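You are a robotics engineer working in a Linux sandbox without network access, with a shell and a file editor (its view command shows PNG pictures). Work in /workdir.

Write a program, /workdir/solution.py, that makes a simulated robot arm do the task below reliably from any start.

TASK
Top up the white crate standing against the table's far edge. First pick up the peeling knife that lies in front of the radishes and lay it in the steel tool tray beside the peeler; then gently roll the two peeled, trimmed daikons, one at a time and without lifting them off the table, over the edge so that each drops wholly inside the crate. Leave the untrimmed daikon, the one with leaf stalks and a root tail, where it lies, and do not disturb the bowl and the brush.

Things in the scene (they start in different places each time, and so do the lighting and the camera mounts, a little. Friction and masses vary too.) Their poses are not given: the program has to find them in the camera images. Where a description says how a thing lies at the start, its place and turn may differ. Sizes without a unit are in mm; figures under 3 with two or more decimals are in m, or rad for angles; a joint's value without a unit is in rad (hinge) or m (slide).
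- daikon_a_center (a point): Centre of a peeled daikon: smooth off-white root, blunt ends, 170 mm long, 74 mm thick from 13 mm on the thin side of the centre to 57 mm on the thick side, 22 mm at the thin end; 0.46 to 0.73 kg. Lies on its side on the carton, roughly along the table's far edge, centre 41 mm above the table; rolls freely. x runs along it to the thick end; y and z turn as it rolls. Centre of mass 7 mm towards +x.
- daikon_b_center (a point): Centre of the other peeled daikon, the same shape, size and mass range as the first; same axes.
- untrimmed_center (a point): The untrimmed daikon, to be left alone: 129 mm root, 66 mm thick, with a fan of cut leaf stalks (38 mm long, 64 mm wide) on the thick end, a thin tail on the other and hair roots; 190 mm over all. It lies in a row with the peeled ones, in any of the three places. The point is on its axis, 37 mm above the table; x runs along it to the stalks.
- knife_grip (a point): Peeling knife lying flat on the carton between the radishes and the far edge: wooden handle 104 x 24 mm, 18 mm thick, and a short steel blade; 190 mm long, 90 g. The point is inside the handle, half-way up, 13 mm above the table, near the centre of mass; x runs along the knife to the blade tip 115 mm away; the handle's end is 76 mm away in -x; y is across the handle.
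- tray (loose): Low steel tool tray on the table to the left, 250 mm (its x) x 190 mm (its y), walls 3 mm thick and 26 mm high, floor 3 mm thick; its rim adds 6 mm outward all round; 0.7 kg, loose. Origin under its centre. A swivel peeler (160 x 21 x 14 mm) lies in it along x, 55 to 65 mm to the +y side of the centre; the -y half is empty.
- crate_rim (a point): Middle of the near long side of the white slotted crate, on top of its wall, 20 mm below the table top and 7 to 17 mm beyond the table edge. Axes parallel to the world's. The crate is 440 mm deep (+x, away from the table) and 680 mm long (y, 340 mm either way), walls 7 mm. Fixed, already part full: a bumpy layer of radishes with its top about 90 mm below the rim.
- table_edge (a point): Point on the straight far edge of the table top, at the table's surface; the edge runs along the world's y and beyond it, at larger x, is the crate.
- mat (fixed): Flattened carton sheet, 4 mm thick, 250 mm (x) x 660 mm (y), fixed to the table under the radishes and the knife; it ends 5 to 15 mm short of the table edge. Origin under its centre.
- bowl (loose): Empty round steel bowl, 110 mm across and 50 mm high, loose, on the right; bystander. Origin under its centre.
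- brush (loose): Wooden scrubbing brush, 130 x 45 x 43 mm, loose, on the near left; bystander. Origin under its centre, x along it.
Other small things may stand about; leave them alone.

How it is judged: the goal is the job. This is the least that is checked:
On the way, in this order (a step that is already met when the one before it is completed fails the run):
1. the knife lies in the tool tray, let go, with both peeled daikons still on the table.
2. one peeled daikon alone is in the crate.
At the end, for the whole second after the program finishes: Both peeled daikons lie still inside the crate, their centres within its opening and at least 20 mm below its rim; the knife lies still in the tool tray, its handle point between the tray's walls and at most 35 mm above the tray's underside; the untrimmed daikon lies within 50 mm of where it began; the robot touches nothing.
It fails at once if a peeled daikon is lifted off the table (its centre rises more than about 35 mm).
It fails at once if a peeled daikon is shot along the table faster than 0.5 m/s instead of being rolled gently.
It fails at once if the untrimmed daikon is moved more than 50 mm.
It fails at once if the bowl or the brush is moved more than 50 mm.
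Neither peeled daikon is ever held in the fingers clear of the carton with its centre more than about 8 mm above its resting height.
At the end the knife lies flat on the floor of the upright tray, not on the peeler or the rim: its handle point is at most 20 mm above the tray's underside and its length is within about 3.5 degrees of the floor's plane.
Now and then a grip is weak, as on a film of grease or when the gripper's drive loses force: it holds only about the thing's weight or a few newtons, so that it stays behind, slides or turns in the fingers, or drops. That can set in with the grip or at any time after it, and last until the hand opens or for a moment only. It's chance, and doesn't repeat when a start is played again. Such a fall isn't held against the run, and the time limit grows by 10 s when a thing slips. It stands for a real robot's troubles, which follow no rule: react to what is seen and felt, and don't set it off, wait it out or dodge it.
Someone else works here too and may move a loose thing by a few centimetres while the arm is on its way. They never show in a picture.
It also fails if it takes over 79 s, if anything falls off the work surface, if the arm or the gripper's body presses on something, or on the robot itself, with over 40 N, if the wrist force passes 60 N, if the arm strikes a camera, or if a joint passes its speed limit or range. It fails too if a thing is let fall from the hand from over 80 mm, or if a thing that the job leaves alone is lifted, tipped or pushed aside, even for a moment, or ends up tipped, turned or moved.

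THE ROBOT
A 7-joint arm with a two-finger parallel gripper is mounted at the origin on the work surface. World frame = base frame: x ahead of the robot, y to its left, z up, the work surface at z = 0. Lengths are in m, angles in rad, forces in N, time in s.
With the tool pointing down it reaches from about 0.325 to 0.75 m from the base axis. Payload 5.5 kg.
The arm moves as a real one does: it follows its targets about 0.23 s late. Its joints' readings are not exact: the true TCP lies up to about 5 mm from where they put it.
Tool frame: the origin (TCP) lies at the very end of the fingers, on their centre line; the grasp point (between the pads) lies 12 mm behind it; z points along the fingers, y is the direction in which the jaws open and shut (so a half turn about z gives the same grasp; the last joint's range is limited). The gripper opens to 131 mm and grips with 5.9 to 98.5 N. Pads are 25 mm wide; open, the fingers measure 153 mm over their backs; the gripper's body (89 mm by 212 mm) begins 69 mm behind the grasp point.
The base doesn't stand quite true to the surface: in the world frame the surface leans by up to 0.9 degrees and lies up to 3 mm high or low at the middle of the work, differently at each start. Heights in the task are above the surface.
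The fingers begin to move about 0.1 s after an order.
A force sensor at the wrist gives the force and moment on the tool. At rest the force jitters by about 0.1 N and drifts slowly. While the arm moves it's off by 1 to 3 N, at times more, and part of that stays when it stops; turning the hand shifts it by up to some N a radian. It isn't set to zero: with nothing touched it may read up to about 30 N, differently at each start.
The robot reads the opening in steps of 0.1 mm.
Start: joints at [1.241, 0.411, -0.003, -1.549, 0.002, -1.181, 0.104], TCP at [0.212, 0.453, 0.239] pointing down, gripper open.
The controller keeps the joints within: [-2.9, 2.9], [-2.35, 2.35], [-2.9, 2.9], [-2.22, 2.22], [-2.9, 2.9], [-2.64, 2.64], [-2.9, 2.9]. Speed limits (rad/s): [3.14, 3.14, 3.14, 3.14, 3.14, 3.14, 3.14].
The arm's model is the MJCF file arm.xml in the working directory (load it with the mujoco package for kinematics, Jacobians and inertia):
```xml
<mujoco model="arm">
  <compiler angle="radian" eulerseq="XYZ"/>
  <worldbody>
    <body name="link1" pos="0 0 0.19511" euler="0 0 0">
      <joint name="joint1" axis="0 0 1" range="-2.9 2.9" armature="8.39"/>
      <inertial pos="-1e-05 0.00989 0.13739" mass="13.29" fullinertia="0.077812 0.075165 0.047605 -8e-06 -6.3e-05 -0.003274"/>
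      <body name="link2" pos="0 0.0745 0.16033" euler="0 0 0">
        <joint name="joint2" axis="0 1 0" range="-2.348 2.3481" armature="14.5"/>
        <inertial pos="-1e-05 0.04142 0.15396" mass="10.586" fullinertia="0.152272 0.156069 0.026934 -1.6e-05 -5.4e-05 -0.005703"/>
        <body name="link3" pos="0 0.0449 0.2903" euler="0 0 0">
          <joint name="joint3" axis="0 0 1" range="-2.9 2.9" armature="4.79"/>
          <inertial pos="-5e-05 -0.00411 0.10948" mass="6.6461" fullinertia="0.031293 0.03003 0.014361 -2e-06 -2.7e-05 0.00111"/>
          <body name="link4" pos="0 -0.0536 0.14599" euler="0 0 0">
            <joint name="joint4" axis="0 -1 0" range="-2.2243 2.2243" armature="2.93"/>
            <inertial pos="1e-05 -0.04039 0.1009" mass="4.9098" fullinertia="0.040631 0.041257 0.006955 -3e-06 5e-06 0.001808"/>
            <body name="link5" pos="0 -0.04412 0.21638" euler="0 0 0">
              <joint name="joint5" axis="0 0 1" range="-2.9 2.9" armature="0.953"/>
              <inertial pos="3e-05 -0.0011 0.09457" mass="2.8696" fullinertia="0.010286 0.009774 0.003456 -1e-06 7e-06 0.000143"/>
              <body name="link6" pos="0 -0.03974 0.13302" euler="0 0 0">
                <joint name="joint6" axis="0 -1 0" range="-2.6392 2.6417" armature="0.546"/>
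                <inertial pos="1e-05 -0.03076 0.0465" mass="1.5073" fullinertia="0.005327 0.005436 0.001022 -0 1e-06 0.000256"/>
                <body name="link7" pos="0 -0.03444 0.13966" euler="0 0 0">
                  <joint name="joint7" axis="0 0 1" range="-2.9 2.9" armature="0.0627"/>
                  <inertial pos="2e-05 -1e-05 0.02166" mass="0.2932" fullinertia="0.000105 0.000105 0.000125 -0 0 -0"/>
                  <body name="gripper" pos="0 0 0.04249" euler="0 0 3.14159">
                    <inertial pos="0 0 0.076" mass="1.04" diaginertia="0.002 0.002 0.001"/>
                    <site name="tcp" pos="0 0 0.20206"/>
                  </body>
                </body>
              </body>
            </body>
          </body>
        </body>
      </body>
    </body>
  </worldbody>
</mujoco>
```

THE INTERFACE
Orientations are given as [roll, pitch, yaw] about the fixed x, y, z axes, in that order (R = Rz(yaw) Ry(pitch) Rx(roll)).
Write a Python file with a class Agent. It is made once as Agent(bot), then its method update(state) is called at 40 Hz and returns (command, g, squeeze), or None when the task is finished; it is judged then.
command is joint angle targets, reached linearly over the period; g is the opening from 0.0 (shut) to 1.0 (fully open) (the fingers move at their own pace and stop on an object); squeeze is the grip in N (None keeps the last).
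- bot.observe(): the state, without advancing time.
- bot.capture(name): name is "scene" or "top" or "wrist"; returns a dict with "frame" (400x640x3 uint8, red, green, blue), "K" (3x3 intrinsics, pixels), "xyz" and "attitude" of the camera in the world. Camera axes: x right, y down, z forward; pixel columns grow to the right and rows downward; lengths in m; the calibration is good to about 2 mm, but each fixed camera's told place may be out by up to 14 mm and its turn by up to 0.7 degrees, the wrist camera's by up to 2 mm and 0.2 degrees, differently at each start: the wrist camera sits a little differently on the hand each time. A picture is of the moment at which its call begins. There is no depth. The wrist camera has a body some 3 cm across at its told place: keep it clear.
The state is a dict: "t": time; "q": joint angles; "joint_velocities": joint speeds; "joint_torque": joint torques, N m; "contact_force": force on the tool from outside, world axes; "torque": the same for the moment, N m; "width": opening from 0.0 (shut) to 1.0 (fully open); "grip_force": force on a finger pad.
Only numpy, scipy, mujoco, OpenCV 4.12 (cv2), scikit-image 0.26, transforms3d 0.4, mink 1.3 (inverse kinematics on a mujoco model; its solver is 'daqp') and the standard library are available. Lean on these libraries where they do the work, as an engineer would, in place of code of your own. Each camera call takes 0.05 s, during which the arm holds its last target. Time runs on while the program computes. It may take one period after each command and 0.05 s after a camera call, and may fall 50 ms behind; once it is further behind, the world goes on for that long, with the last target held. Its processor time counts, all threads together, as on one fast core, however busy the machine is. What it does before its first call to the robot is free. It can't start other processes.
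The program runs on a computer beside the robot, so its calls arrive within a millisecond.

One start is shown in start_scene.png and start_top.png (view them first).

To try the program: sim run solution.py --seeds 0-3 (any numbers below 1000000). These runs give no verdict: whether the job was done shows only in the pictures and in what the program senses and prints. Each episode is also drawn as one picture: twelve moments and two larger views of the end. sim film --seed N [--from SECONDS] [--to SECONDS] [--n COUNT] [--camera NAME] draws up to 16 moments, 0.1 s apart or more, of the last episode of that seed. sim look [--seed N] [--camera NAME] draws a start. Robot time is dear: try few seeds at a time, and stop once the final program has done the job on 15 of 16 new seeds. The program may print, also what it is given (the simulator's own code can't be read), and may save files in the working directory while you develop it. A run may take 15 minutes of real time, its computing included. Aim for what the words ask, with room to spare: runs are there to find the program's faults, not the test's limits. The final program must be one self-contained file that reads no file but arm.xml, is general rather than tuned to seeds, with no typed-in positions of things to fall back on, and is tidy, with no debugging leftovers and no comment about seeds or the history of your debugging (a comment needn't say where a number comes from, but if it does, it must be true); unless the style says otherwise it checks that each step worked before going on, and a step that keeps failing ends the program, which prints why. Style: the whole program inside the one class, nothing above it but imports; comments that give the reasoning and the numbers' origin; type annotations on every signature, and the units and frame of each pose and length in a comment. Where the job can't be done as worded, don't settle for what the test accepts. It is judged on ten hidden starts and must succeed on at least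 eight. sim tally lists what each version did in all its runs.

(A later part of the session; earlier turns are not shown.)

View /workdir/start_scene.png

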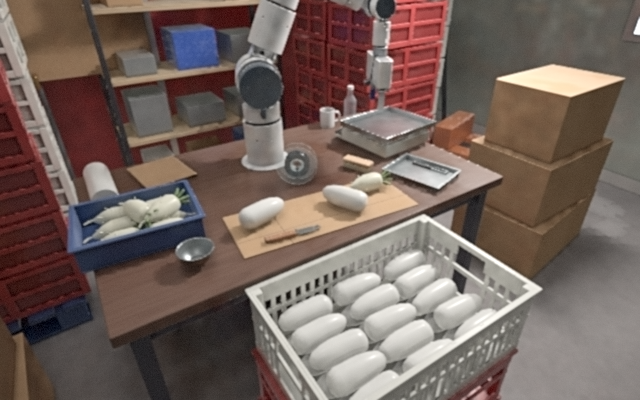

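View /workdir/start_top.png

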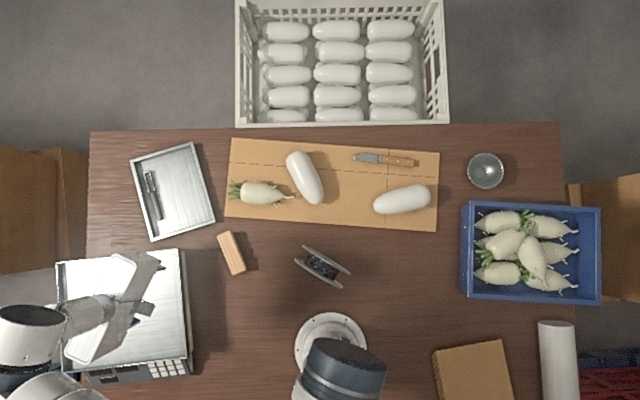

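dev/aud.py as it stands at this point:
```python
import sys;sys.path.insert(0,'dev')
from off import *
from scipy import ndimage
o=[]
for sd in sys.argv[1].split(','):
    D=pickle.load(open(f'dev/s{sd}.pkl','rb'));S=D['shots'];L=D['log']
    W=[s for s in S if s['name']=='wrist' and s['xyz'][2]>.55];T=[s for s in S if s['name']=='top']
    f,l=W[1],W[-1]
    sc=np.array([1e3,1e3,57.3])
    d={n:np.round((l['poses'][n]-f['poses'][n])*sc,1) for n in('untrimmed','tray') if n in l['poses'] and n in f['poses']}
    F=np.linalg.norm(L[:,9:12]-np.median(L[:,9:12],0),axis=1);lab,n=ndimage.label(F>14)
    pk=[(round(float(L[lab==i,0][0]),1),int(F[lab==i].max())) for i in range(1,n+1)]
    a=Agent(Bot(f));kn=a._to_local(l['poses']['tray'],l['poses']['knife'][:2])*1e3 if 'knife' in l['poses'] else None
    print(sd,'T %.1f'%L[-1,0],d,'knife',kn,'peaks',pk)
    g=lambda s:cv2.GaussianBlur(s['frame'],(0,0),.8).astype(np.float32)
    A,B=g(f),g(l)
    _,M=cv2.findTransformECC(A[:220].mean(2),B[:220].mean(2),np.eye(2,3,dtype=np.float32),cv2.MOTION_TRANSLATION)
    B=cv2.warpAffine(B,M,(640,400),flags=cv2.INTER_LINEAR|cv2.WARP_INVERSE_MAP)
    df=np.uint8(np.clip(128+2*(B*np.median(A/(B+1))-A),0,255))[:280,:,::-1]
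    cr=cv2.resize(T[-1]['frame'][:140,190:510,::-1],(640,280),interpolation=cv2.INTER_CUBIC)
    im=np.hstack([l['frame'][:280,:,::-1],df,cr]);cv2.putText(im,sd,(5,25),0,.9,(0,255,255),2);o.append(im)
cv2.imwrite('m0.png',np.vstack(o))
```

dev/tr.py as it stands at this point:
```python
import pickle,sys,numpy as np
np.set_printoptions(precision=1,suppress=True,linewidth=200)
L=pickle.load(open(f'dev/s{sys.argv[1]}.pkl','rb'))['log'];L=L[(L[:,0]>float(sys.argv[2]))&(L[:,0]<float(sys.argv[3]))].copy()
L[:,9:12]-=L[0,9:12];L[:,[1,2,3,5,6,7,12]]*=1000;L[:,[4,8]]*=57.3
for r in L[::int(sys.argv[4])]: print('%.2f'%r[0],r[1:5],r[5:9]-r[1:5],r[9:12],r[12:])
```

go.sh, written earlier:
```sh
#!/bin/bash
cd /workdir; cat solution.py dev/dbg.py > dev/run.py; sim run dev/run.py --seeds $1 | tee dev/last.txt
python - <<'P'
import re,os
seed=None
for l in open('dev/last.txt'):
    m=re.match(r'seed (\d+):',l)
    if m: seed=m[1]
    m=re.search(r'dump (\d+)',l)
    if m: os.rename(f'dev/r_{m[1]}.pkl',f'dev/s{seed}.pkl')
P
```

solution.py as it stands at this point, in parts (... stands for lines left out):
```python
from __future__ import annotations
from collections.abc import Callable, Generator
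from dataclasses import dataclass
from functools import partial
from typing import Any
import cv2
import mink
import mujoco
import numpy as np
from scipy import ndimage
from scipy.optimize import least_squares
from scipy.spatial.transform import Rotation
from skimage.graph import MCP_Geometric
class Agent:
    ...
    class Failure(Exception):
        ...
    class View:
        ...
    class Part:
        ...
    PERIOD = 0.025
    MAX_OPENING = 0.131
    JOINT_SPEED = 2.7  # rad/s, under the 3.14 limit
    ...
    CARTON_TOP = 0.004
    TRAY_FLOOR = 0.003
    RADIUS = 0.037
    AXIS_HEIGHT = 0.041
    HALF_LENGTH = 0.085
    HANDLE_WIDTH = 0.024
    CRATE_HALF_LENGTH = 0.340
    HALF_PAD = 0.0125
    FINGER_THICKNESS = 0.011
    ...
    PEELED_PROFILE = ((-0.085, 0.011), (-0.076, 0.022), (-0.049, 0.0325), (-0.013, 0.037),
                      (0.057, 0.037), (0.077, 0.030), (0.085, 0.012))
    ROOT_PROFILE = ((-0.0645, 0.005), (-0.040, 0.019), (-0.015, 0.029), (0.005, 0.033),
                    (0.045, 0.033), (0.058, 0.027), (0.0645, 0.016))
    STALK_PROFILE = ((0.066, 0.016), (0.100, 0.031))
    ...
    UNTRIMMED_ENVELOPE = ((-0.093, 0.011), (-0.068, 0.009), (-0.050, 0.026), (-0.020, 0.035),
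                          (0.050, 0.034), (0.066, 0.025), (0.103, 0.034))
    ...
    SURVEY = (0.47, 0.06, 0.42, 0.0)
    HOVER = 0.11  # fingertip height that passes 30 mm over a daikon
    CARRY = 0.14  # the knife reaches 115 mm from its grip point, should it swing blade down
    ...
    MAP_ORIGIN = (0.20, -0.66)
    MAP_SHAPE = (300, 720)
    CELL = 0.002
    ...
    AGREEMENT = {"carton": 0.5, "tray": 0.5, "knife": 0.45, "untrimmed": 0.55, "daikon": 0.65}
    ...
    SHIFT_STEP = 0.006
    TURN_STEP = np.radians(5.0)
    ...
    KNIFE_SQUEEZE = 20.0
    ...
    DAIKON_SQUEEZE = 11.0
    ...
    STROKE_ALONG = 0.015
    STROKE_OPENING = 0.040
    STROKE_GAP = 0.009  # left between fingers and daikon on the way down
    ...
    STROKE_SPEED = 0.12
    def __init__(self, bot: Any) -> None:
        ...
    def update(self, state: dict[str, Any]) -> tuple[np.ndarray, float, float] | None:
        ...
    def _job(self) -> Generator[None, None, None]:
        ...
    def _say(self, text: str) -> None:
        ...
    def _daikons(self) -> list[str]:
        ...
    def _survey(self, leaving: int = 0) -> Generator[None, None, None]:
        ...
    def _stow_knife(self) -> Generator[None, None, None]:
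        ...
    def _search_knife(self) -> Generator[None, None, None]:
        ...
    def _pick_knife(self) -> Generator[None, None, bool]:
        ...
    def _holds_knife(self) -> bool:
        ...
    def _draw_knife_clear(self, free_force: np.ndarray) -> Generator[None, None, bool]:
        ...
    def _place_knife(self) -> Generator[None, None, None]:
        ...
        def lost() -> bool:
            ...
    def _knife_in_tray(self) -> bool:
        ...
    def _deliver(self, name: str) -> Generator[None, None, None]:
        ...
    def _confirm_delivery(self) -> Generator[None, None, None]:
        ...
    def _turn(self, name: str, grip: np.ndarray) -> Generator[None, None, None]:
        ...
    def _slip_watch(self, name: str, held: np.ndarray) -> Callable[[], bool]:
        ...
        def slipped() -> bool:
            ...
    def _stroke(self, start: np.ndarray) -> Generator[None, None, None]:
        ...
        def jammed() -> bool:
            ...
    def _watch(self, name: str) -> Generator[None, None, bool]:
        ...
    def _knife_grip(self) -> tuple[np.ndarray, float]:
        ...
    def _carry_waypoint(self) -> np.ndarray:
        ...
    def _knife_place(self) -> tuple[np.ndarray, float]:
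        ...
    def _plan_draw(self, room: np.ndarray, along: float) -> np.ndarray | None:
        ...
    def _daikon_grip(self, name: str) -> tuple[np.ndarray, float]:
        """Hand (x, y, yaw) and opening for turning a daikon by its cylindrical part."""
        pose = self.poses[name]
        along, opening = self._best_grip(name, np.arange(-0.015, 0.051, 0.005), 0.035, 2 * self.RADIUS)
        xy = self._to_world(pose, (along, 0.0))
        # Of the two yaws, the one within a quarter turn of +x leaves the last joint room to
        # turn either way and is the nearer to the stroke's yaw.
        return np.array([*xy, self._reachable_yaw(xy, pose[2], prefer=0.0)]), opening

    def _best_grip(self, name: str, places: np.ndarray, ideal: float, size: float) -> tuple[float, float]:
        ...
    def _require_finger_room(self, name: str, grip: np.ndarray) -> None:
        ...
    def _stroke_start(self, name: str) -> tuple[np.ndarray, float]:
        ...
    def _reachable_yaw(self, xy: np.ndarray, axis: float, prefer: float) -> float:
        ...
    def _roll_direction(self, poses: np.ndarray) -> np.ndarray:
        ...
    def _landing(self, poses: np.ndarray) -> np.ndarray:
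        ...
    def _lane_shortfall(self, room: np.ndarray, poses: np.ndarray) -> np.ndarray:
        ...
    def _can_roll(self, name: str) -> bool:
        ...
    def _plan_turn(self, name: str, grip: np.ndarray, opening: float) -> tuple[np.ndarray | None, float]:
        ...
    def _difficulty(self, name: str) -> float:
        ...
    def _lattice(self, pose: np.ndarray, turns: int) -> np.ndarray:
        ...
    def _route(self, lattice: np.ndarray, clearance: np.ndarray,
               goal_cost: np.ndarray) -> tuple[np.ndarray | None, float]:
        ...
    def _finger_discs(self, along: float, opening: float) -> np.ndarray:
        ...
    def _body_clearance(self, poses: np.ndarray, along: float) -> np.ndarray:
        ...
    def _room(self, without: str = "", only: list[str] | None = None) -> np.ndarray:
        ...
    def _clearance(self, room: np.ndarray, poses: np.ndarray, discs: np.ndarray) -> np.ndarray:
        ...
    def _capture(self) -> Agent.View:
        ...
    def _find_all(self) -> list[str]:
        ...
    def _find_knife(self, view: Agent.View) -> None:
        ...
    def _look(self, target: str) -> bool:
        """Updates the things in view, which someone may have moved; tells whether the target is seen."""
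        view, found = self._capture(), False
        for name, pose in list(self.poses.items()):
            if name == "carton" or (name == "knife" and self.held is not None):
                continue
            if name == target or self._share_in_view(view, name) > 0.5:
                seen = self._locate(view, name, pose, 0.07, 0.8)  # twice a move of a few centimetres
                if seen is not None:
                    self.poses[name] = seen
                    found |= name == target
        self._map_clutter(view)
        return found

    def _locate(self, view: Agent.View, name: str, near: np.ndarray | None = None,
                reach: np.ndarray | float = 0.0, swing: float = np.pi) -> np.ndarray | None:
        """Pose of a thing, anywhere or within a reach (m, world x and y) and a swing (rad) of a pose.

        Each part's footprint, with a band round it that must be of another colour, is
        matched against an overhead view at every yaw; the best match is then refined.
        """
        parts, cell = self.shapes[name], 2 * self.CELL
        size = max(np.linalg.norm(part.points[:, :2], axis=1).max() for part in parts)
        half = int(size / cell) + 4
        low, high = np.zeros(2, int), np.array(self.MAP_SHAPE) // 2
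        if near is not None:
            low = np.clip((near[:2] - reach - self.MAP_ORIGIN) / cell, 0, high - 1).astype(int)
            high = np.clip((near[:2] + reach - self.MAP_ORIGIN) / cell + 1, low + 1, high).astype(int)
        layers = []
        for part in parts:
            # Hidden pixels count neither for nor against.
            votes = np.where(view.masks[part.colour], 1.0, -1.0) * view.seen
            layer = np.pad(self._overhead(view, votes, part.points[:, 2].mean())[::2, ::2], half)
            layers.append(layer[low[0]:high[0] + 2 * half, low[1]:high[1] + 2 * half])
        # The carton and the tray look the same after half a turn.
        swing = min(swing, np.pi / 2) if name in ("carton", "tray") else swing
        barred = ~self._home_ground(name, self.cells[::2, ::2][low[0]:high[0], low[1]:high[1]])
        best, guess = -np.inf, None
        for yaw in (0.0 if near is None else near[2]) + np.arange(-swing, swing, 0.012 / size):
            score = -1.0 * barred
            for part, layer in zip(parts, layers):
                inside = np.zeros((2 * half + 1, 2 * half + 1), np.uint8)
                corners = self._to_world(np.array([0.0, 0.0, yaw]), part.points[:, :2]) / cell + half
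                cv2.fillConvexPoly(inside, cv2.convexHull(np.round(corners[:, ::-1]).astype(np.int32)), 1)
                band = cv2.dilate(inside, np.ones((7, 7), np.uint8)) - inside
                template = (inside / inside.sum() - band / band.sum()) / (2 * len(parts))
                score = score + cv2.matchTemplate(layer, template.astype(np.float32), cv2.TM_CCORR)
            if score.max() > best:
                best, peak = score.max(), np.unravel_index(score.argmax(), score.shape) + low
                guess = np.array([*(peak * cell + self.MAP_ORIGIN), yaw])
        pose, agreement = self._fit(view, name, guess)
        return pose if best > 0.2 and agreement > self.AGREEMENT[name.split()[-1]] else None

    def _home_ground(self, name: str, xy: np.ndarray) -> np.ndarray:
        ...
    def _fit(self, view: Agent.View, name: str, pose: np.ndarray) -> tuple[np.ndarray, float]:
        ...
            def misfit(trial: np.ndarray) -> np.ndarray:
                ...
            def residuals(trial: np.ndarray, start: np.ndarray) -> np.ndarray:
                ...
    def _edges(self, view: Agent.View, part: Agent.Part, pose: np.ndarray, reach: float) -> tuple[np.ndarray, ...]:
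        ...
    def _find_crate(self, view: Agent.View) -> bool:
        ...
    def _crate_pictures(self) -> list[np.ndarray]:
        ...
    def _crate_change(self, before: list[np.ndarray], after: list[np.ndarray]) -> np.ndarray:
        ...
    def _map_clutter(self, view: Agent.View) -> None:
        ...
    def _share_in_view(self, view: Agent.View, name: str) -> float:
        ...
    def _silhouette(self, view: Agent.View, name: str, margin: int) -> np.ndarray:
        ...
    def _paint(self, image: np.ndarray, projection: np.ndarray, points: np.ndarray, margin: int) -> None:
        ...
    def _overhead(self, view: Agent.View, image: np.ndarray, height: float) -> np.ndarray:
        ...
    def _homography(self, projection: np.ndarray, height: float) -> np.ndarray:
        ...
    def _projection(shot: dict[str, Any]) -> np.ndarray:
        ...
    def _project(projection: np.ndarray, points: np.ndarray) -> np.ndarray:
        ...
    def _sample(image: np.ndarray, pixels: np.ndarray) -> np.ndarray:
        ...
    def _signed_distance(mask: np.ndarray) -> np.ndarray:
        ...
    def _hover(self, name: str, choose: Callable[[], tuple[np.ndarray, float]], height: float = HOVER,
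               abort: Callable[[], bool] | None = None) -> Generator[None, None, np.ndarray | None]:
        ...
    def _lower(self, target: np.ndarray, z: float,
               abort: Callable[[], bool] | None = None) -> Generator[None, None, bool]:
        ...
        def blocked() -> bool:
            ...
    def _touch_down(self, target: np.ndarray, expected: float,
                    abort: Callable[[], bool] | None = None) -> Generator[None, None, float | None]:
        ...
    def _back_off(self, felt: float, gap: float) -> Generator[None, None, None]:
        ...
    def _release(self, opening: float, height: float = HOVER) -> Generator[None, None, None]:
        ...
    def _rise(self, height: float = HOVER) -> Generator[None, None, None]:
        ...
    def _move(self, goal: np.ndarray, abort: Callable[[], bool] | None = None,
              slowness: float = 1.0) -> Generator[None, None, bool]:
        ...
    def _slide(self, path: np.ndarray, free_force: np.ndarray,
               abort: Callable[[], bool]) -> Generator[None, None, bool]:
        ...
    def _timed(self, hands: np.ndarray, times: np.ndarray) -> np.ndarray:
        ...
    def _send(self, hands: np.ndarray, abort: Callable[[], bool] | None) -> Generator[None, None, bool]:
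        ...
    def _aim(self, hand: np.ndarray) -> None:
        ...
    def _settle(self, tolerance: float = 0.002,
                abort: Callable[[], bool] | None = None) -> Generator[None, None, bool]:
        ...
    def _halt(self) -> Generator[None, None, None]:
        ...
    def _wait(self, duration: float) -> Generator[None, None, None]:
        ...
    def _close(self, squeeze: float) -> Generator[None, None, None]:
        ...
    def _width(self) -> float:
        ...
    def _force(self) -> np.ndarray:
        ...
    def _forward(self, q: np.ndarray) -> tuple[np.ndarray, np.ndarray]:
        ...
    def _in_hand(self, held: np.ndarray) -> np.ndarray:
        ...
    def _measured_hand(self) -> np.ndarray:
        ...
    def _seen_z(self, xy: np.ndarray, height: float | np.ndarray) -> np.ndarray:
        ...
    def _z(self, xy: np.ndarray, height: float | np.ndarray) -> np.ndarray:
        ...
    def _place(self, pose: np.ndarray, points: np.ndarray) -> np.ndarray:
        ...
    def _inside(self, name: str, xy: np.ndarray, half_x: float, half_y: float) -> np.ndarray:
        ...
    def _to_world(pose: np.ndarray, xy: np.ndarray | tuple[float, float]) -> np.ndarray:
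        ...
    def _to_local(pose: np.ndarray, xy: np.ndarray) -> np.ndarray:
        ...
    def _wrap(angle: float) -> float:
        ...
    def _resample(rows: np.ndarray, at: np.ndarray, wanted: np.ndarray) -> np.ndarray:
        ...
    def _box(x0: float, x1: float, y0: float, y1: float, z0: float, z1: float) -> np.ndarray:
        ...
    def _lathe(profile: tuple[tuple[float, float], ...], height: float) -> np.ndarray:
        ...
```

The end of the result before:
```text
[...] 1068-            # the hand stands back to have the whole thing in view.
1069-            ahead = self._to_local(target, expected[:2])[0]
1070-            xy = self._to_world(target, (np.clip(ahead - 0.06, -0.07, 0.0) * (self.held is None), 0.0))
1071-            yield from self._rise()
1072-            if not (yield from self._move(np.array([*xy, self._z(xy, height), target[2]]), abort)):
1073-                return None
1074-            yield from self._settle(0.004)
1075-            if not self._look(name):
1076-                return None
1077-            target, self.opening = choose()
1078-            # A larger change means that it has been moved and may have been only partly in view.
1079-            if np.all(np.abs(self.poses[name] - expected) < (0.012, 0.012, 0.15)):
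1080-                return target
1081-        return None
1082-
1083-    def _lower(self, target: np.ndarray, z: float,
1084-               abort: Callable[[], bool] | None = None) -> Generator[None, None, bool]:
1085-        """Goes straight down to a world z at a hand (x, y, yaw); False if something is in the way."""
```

```bash
cd /workdir && cat > dev/e2.py <<'E'
exec(open('dev/ed.py').read())
rep('''        # turn either way and is the nearer to the stroke's yaw.
        return np.array([*xy, self._reachable_yaw(xy, pose[2], prefer=0.0)]), opening
''','''        # turn either way and is the nearer to the stroke's yaw. A tie goes to the hand's own side.
        prefer = float(np.clip(self.hand[3], -0.15, 0.15))
        return np.array([*xy, self._reachable_yaw(xy, pose[2], prefer)]), opening
''')
save()
E
python dev/e2.py && dev/go.sh 10,100,101 && python dev/aud.py 10,100,101; sim tally | tail -3
```

```text
seed 10: ran (51.2 s, 1.7 s of it while the program computed)
  peaks (forces smoothed over 0.04 s; joint_speed as a share of its limit): {'wrist_N': 21.9, 'joint_speed': 0.68}
  printed:
       touch 2.0 mm, plane [ -1.7 -10.2   8.1] edge 0.690 crate -0.074
      7.7 s  drawing the knife out from beside a radish
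       slide dz -0.1..1.3 mm  Fz -1.2..13.8
       touch 1.6 mm, plane [ -1.7 -10.2   8.1] edge 0.690 crate -0.074
       knife in tray at [-23. -33.]
     16.6 s  the knife lies in the tray
       slide dz -0.1..0.0 mm  Fz 3.4..19.4
       turn 20.7-25.1 dx -2 dy 0 dyaw 25
     31.2 s  a daikon rolled over the edge after 1 turn(s) and 1 stroke(s)
     33.8 s  it lies in the crate near x = 0.94 m, y = -0.21 m
       slide dz -1.5..0.0 mm  Fz 4.4..22.7
       turn 35.4-40.1 dx -2 dy -1 dyaw 30
     45.9 s  a daikon rolled over the edge after 1 turn(s) and 1 stroke(s)
     48.3 s  it lies in the crate near x = 0.96 m, y = -0.02 m
     49.9 s  done
       dump 1799218164829820
seed 100: ran (56.89 s, 1.47 s of it while the program computed)
  peaks (forces smoothed over 0.04 s; joint_speed as a share of its limit): {'wrist_N': 21.8, 'joint_speed': 0.67}
  printed:
       touch 1.6 mm, plane [-2.9 -6.4 -1. ] edge 0.690 crate -0.054
      8.8 s  the knife slipped out of the grip
       touch 0.0 mm, plane [-2.9 -6.4 -1. ] edge 0.690 crate -0.054
       touch 1.0 mm, plane [-2.9 -6.4 -1. ] edge 0.690 crate -0.054
       knife in tray at [ 20. -34.]
     21.6 s  the knife lies in the tray
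       slide dz -0.1..0.0 mm  Fz 3.9..17.2
       turn 25.7-30.5 dx 10 dy 0 dyaw 44
       32.0 moved untrimmed [-10.  19.  -2.]
     35.9 s  a daikon rolled over the edge after 1 turn(s) and 1 stroke(s)
     38.5 s  it lies in the crate near x = 0.96 m, y = -0.30 m
       slide dz -0.4..0.0 mm  Fz -1.1..22.9
       turn 40.1-46.2 dx 70 dy -48 dyaw 60
     51.7 s  a daikon rolled over the edge after 1 turn(s) and 1 stroke(s)
     54.0 s  it lies in the crate near x = 0.96 m, y = -0.00 m
     55.6 s  done
       dump 1799218170903579
seed 101: ran (48.45 s, 1.32 s of it while the program computed)
  peaks (forces smoothed over 0.04 s; joint_speed as a share of its limit): {'wrist_N': 19.94, 'joint_speed': 0.66}
  printed:
       touch 1.6 mm, plane [-2.4 10.6 -4.5] edge 0.690 crate -0.035
       touch -0.1 mm, plane [-2.4 10.6 -4.5] edge 0.690 crate -0.035
       knife in tray at [ 19. -33.]
     16.7 s  the knife lies in the tray
     28.7 s  a daikon rolled over the edge after 0 turn(s) and 2 stroke(s)
     31.0 s  it lies in the crate near x = 0.81 m, y = 0.05 m
       slide dz -1.5..0.0 mm  Fz 5.6..19.8
       turn 32.7-37.3 dx -1 dy -4 dyaw 25
     43.2 s  a daikon rolled over the edge after 1 turn(s) and 1 stroke(s)
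     45.5 s  it lies in the crate near x = 0.88 m, y = -0.19 m
     47.1 s  done
       dump 1799218150926086
seed 10 drawn, picture: /workdir/pics/film_29_10.png
seed 100 drawn, picture: /workdir/pics/film_29_100.png
seed 101 drawn, picture: /workdir/pics/film_29_101.png
3 run
10 T 49.9 {'untrimmed': array([-0.8, -0. , -1.4]), 'tray': array([-0., -0., -0.])} knife None peaks [(8.3, 15), (8.5, 14), (23.0, 19), (37.9, 23)]
100 T 55.6 {'untrimmed': array([-0. , -0. , -0.1]), 'tray': array([-0. ,  0.1, -0. ])} knife None peaks [(28.0, 17), (42.3, 23)]
101 T 47.1 {'untrimmed': array([ 0. , -0.3, -0. ]), 'tray': array([ 0., -0.,  0.])} knife None peaks [(35.2, 20)]
version 11, dev/run.py: 3 runs, on seeds 3,9,14; peak wrist force 22 N, highest fall 96 mm, largest shift of a thing to be left alone 11 mm
version 12, dev/run.py: 3 runs, on seeds 10,100-101; peak wrist force 22 N, highest fall 67 mm, largest shift of a thing to be left alone 3 mm
The program as it stands hasn't run.
```

```bash
cd /workdir && cat dev/show.py dev/off.py; python - <<'E'
import pickle,numpy as np
np.set_printoptions(precision=1,suppress=True)
for sd in (10,100):
    D=pickle.load(open(f'dev/s{sd}.pkl','rb'))
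    for i,n,p,a in D['notes']:
        if n=='untrimmed': print(sd,i,round(D['shots'][i]['state']['t'],1),p*[1e3,1e3,57.3],round(a,2))
E
```

View /workdir/m0.png

```text
import sys;sys.path.insert(0,'dev')
from off import *
D=pickle.load(open(f'dev/s{sys.argv[1]}.pkl','rb'));S=D['shots']
sel=[int(x) for x in sys.argv[2].split(',')] if len(sys.argv)>2 else range(len(S))
a=Agent(Bot(S[0]));o=[]
for i in sel:
    sh=S[i];a.plane=sh['plane'];im=draw(a,sh,sh['poses'] if sh['name']=='wrist' else {})
    if sh['name']=='wrist': im=im[:300]
    else: im=im[:300]
    im=np.ascontiguousarray(im)
    cv2.putText(im,f"{i} t={sh['state']['t']:.1f} "+' '.join(f'{n[:3]}{q:.2f}' for k,n,p,q in D['notes'] if k==i),(3,292),0,.55,(0,255,255),1);o.append(im)
n=3 if len(o)<=18 else 4
im=grid(o,n);cv2.imwrite(sys.argv[3] if len(sys.argv)>3 else 'm0.png',cv2.resize(im,None,fx=3/n,fy=3/n,interpolation=cv2.INTER_AREA))
import sys,pickle,glob,time,cv2,numpy as np
sys.path.insert(0,'.')
from solution import Agent
np.set_printoptions(precision=3,suppress=True,linewidth=200)
class Bot:
    def __init__(s,sh): s.sh=sh
    def observe(s): return s.sh['state']
    def capture(s,n): return s.sh
def draw(a,sh,poses):
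    im=np.ascontiguousarray(sh['frame'][...,::-1]);P=a._projection(sh)
    for n,p in poses.items():
        for part in a.shapes[n]:
            h=cv2.convexHull(np.round(np.clip(a._project(P,a._place(p,part.points)),-5000,5000)*8).astype(np.int32))
            cv2.polylines(im,[h],True,(0,255,0),1,cv2.LINE_AA,3)
    if 'untrimmed' in poses:
        e=np.array(a.UNTRIMMED_ENVELOPE);e=np.vstack([e,e[::-1]*(1,-1)]);e=np.c_[e,np.full(len(e),.037)]
        cv2.polylines(im,[np.round(np.clip(a._project(P,a._place(poses['untrimmed'],e)),-5000,5000)*8).astype(np.int32)],True,(0,0,255),1,cv2.LINE_AA,3)
    return im
def grid(o,n=3):
    o=list(o)
    while len(o)%n:o.append(o[0]*0)
    return np.vstack([np.hstack(o[i:i+n]) for i in range(0,len(o),n)])
def masks(v):
    im=np.zeros((400,640,3),np.uint8)
    for k,c in dict(carton=(60,120,160),handle=(0,0,255),pale=(255,255,255),steel=(255,200,150),green=(0,255,0),blue=(255,0,0)).items(): im[v.masks[k]]=c
    im[~v.seen]//=3
    return im
def room(a):
    r=a._room();im=np.dstack([(r<0)*255]*3).astype(np.uint8);im[a.tall]=(0,0,255)
    return cv2.resize(im[::-1,::-1],(640,267))
if __name__=='__main__':
    F=sorted(glob.glob('dev/old/d_*.pkl'));o=[]
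    for f,i,w in((F[4],0,.3),(F[0],3,1),(F[2],3,1)):
        sh=pickle.load(open(f,'rb'))[0][i];sh['state']=dict(q=sh['q'],width=w,t=0)
        a=Agent(Bot(sh));t=time.process_time()
        fit=a._fit
        def f2(v,n,p): r=fit(v,n,p);print(n,r);return r
        a._fit=f2
        print(a._find_all(['tray','untrimmed','first daikon','second daikon']),time.process_time()-t,a.plane,a.edge_x,a.crate_y)
        o+=[draw(a,sh,a.poses),masks(a._capture()),np.pad(room(a),((0,133),(0,0),(0,0)))]
    cv2.imwrite('m0.png',grid(o))
10 2 2.5 [491.4 196.6  99.8] 0.96
10 3 4.2 [489.8 194.1 100.1] 0.93
10 5 12.1 [491.5 196.5  98.3] 0.86
10 6 16.6 [491.5 196.7  98.4] 0.88
10 7 18.5 [490.6 196.7  98.5] 0.96
10 19 33.0 [490.7 196.6  98.3] 0.96
10 26 41.7 [489.6 194.4  98.3] 0.98
10 32 47.4 [490.6 196.5  98.4] 0.96
100 2 2.4 [434.2 -41.7  95.8] 0.95
100 3 4.1 [433.8 -41.4  95.1] 0.94
100 4 9.7 [433.7 -41.8  95.2] 0.93
100 7 23.4 [434.2 -42.   95.8] 0.96
100 10 25.7 [432.7 -43.1  95.7] 0.95
100 13 32.0 [423.1 -23.7  93.9] 0.57
100 18 37.6 [434.2 -41.7  95.7] 0.95
100 27 47.8 [432.5 -41.9  95.6] 0.83
100 32 53.1 [434.2 -41.8  95.7] 0.94
```

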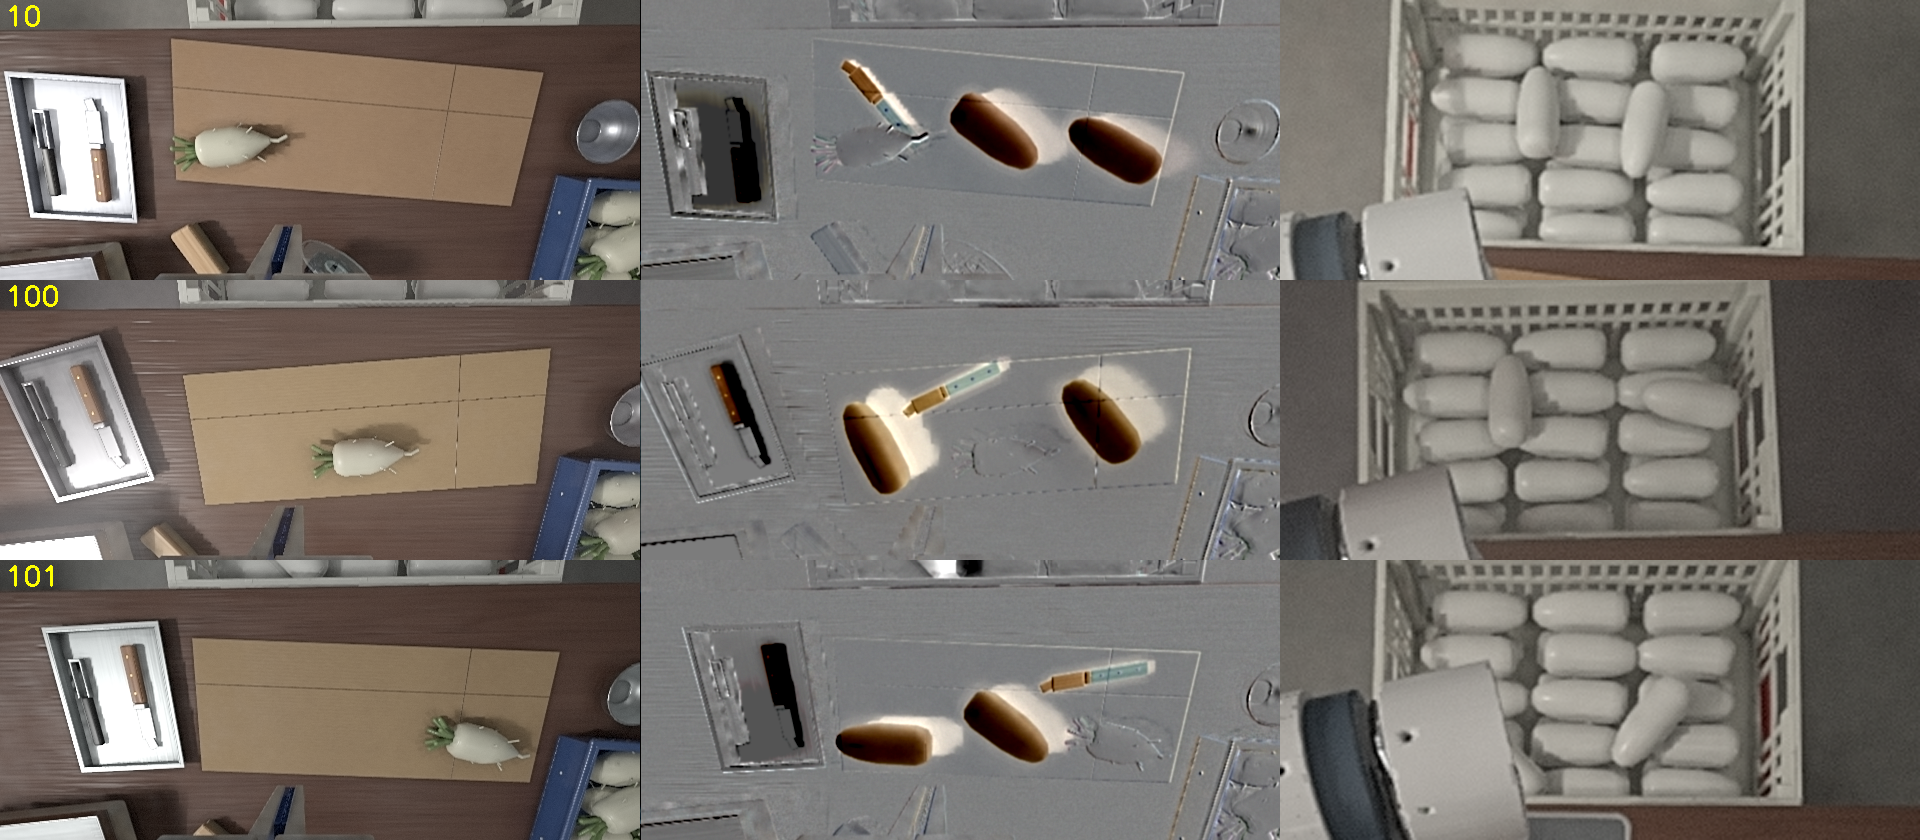

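```bash
cd /workdir && python dev/show.py 100 13,10,27 m1.png; python dev/show.py 10 3,4,5 m2.png; python -c "
import cv2,numpy as np
cv2.imwrite('m1.png',np.vstack([cv2.imread('m1.png'),cv2.imread('m2.png')]))"; python dev/tr.py 10 6.8 9.6 4
```

View /workdir/m1.png

```text
6.83 [558.2 181.6  14.2  38.4] [ 0.2 -0.1 -9.   0. ] [0. 0. 0.] [34.   4.6]
6.92 [558.2 181.6  14.2  38.4] [ 0.2 -0.1 -9.   0. ] [ 1.5  0.4 -0.7] [34.   4.3]
7.03 [558.2 181.6  14.2  38.4] [-1.9 -1.  -8.7  0. ] [  1.3  -0.9 -10. ] [34.  0.]
7.12 [558.2 181.6   8.2  38.4] [-1.7 -1.   0.2  0. ] [ 2.3 -0.8 -8.7] [34.  0.]
7.22 [558.2 181.6   8.2  38.4] [-1.6 -0.9  0.7  0. ] [ 2.4 -1.  -9.3] [34.  0.]
7.33 [558.2 181.6   8.2  38.4] [-1.4 -0.8  0.8  0. ] [ 2.8 -0.4 -8.6] [34.  0.]
7.42 [558.2 181.6   8.2  38.4] [-1.1 -0.6  0.5  0. ] [ 2.  -0.5 -9.3] [34.  0.]
7.53 [558.2 181.6   8.2  38.4] [-0.3 -0.3  0.8  0. ] [ 2.3 -0.5 -8.8] [32.3  0. ]
7.62 [558.2 181.6   8.2  38.4] [-0.2 -0.4  0.7  0. ] [ 2.2 -0.9 -9.7] [24.3 19.7]
7.72 [558.4 181.6   8.2  38.4] [-0.4 -0.3  0.7  0. ] [ 1.8 -1.  -8.9] [24.3 19.7]
7.83 [561.1 181.6   8.1  38.4] [-3.1 -0.3  0.8  0. ] [ 1.7 -1.1 -8.7] [24.3 19.7]
7.92 [567.  181.6   7.9  38.4] [-8.6 -0.1  1.1 -0. ] [  1.2  -1.8 -10.2] [24.3 19.7]
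8.03 [574.  181.6   7.7  38.4] [-11.1   2.1   2.4   0. ] [ 2.8 -0.6 -9.9] [24.3 19.7]
8.12 [581.  181.6   7.5  38.4] [-14.6   2.8   1.8   0.1] [ 1.7  0.7 -9.5] [24.2 19.7]
8.22 [588.  181.6   7.5  38.4] [-16.3   1.5   1.2   0. ] [-0.3 -0.7 -4.8] [24.2 19.7]
8.32 [595.  181.6   7.7  38.4] [-16.9   0.6   0.9  -0. ] [-2.7 -1.1  4.4] [24.2 19.7]
8.47 [602.  181.6   7.9  38.4] [-14.7   0.2   0.6  -0.1] [-2.5 -1.4  4.1] [24.2 19.7]
8.57 [608.3 181.6   8.1  38.4] [-15.4   0.3   0.3  -0. ] [-1.7 -1.3  1.3] [24.2 19.7]
8.68 [611.7 181.6   8.2  38.4] [-12.6   0.5   0.1  -0. ] [-1.1 -1.1 -0.6] [24.2 19.7]
8.78 [612.2 181.6   8.4  38.4] [-7.6  0.4 -0.  -0.1] [-1.3 -1.1 -0.8] [24.2 19.7]
8.88 [612.2 181.6   8.4  38.4] [-3.8  0.2 -0.1 -0.1] [-1.2 -1.  -0.4] [24.2 19.7]
8.97 [612.2 181.6   8.4  38.4] [-1.9  0.2 -0.1 -0.1] [-0.7 -1.2 -1.6] [24.2 19.7]
9.07 [612.2 181.6  10.2  38.4] [-0.9  0.3 -1.9 -0.1] [ 0.1 -1.3 -2.9] [24.2 19.7]
9.18 [612.2 181.6  17.6  38.4] [-0.5  0.4 -9.2 -0. ] [ 1.8 -1.3 -8.4] [24.2 19.7]
9.28 [612.2 181.6  31.6  38.4] [ -1.3   0.2 -23.   -0. ] [  2.4  -0.6 -10.7] [24.3 19.7]
9.38 [612.2 181.6  51.5  38.4] [ -4.   -0.9 -40.   -0. ] [  1.5  -0.8 -12.7] [24.2 19.7]
9.47 [612.2 181.6  74.5  38.4] [ -2.4  -0.7 -49.4  -0. ] [  2.4  -1.6 -11.9] [24.3 19.7]
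9.57 [612.2 181.6  97.6  38.4] [ -0.5   0.  -52.9  -0. ] [  2.4  -0.4 -10.8] [24.3 19.7]
```

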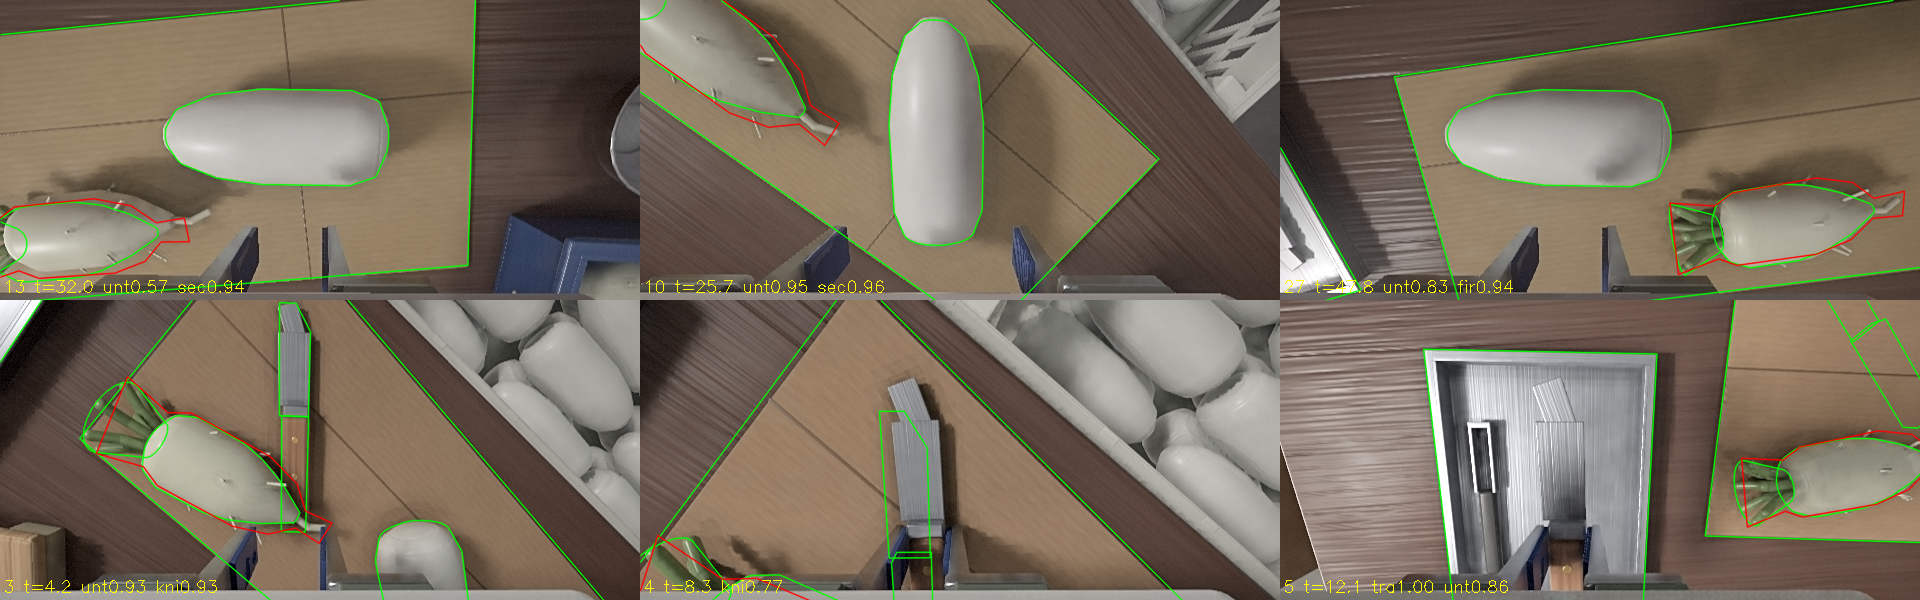

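```bash
cd /workdir && cat > dev/e3.py <<'E'
exec(open('dev/ed.py').read())
rep('''                seen = self._locate(view, name, pose, 0.07, 0.8)  # twice a move of a few centimetres
''','''                # The reach is twice a move of a few centimetres. A neighbour at the picture's
                # edge is easily misplaced, so it keeps its pose unless the match is a good one.
                seen = self._locate(view, name, pose, 0.07, 0.8, caution=0.0 if name == target else 0.15)
''')
rep('''                reach: np.ndarray | float = 0.0, swing: float = np.pi) -> np.ndarray | None:''',
'''                reach: np.ndarray | float = 0.0, swing: float = np.pi, caution: float = 0.0) -> np.ndarray | None:''')
rep('''the best match is then refined.
''','''the best match is then refined.
        Caution is added to the share of its outline that must agree with the picture.
''')
rep("self.AGREEMENT[name.split()[-1]] else None","self.AGREEMENT[name.split()[-1]] + caution else None")
save()
E
python dev/e3.py && awk 'length>120{print FILENAME": "FNR}' solution.py; md5sum solution.py; dev/go.sh 102,103,104,105 && python dev/aud.py 102,103,104,105; sim tally | tail -2
```

View /workdir/m0.png

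```text
6c7f27dda1e1675eb3896a695c4c8b0d  solution.py
seed 102: ran (55.32 s, 1.52 s of it while the program computed)
  peaks (forces smoothed over 0.04 s; joint_speed as a share of its limit): {'wrist_N': 19.46, 'joint_speed': 0.67}
  printed:
       touch 3.0 mm, plane [-5.2  1.4  7.7] edge 0.692 crate -0.031
       touch 1.5 mm, plane [-5.2  1.4  7.7] edge 0.692 crate -0.031
       knife in tray at [ 19. -34.]
     16.5 s  the knife lies in the tray
       slide dz -2.1..0.0 mm  Fz 3.2..20.2
       turn 20.5-25.5 dx -1 dy -1 dyaw 25
     30.7 s  a daikon rolled over the edge after 1 turn(s) and 1 stroke(s)
     33.8 s  it lies in the crate near x = 0.87 m, y = -0.15 m
       slide dz -1.6..0.0 mm  Fz 6.4..19.7
       turn 35.5-39.9 dx 1 dy -1 dyaw 14
     49.4 s  a daikon rolled over the edge after 1 turn(s) and 2 stroke(s)
     52.4 s  it lies in the crate near x = 0.90 m, y = -0.00 m
     54.0 s  done
       dump 1799218335589402
seed 103: ran (52.17 s, 1.69 s of it while the program computed)
  peaks (forces smoothed over 0.04 s; joint_speed as a share of its limit): {'wrist_N': 20.2, 'joint_speed': 0.68}
  printed:
       touch 1.3 mm, plane [-3.5  5.1  2.7] edge 0.690 crate -0.072
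       touch 0.2 mm, plane [-3.5  5.1  2.7] edge 0.690 crate -0.072
       knife in tray at [ 18. -35.]
     16.6 s  the knife lies in the tray
       slide dz -0.1..0.1 mm  Fz 4.4..15.9
       turn 20.6-26.1 dx -2 dy 2 dyaw 75
     31.2 s  a daikon rolled over the edge after 1 turn(s) and 1 stroke(s)
     33.8 s  it lies in the crate near x = 0.89 m, y = -0.20 m
       slide dz -0.1..0.2 mm  Fz 2.8..20.6
       turn 35.4-42.0 dx 75 dy -78 dyaw -70
     46.8 s  a daikon rolled over the edge after 1 turn(s) and 1 stroke(s)
     49.3 s  it lies in the crate near x = 0.90 m, y = 0.01 m
     50.9 s  done
       dump 1799218331409440
seed 104: ran (52.03 s, 1.32 s of it while the program computed)
  peaks (forces smoothed over 0.04 s; joint_speed as a share of its limit): {'wrist_N': 22.66, 'joint_speed': 0.67}
  printed:
       touch 1.1 mm, plane [-2.4 -5.6  7.5] edge 0.690 crate -0.035
       touch 1.5 mm, plane [-2.4 -5.6  7.5] edge 0.690 crate -0.035
       knife in tray at [ 19. -34.]
     15.8 s  the knife lies in the tray
     27.9 s  a daikon rolled over the edge after 0 turn(s) and 2 stroke(s)
     30.4 s  it lies in the crate near x = 0.91 m, y = -0.18 m
       slide dz -0.3..0.0 mm  Fz 1.6..23.2
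       turn 32.0-36.4 dx 4 dy -16 dyaw 20
     46.8 s  a daikon rolled over the edge after 1 turn(s) and 2 stroke(s)
     49.1 s  it lies in the crate near x = 0.83 m, y = 0.03 m
     50.7 s  done
       dump 1799218335594619
seed 105: ran (49.58 s, 1.25 s of it while the program computed)
  peaks (forces smoothed over 0.04 s; joint_speed as a share of its limit): {'wrist_N': 24.55, 'joint_speed': 0.67}
  printed:
       touch 1.3 mm, plane [ 0.5 -3.4 -1.4] edge 0.692 crate -0.070
       touch 1.1 mm, plane [ 0.5 -3.4 -1.4] edge 0.692 crate -0.070
       knife in tray at [ 20. -36.]
     16.2 s  the knife lies in the tray
     28.8 s  a daikon rolled over the edge after 0 turn(s) and 2 stroke(s)
     31.2 s  it lies in the crate near x = 0.97 m, y = -0.04 m
       slide dz -1.6..1.6 mm  Fz -7.1..23.4
       turn 32.8-38.6 dx -1 dy -101 dyaw 44
     44.4 s  a daikon rolled over the edge after 1 turn(s) and 1 stroke(s)
     46.7 s  it lies in the crate near x = 0.91 m, y = 0.05 m
     48.3 s  done
       dump 1799218342854317
seed 102 drawn, picture: /workdir/pics/film_33_102.png
seed 103 drawn, picture: /workdir/pics/film_33_103.png
seed 104 drawn, picture: /workdir/pics/film_33_104.png
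seed 105 drawn, picture: /workdir/pics/film_33_105.png
4 run
102 T 54.0 {'untrimmed': array([ 0.2, -0.1, -0. ]), 'tray': array([-0. , -0.1, -0. ])} knife None peaks [(23.0, 20), (38.1, 19)]
103 T 50.9 {'untrimmed': array([-0. , -0.2,  0.1]), 'tray': array([ 0. , -0.1,  0. ])} knife None peaks [(22.9, 16), (37.7, 21)]
104 T 50.7 {'untrimmed': array([0.1, 0. , 0.1]), 'tray': array([ 0. , -0.1,  0. ])} knife None peaks [(34.3, 23)]
105 T 48.3 {'untrimmed': array([0., 0., 0.]), 'tray': array([-0.1, -0.1,  0. ])} knife None peaks [(35.1, 26)]
version 13, dev/run.py: 4 runs, on seeds 102-105; peak wrist force 25 N, highest fall 69 mm, largest shift of a thing to be left alone 0 mm
The program as it stands hasn't run.
```

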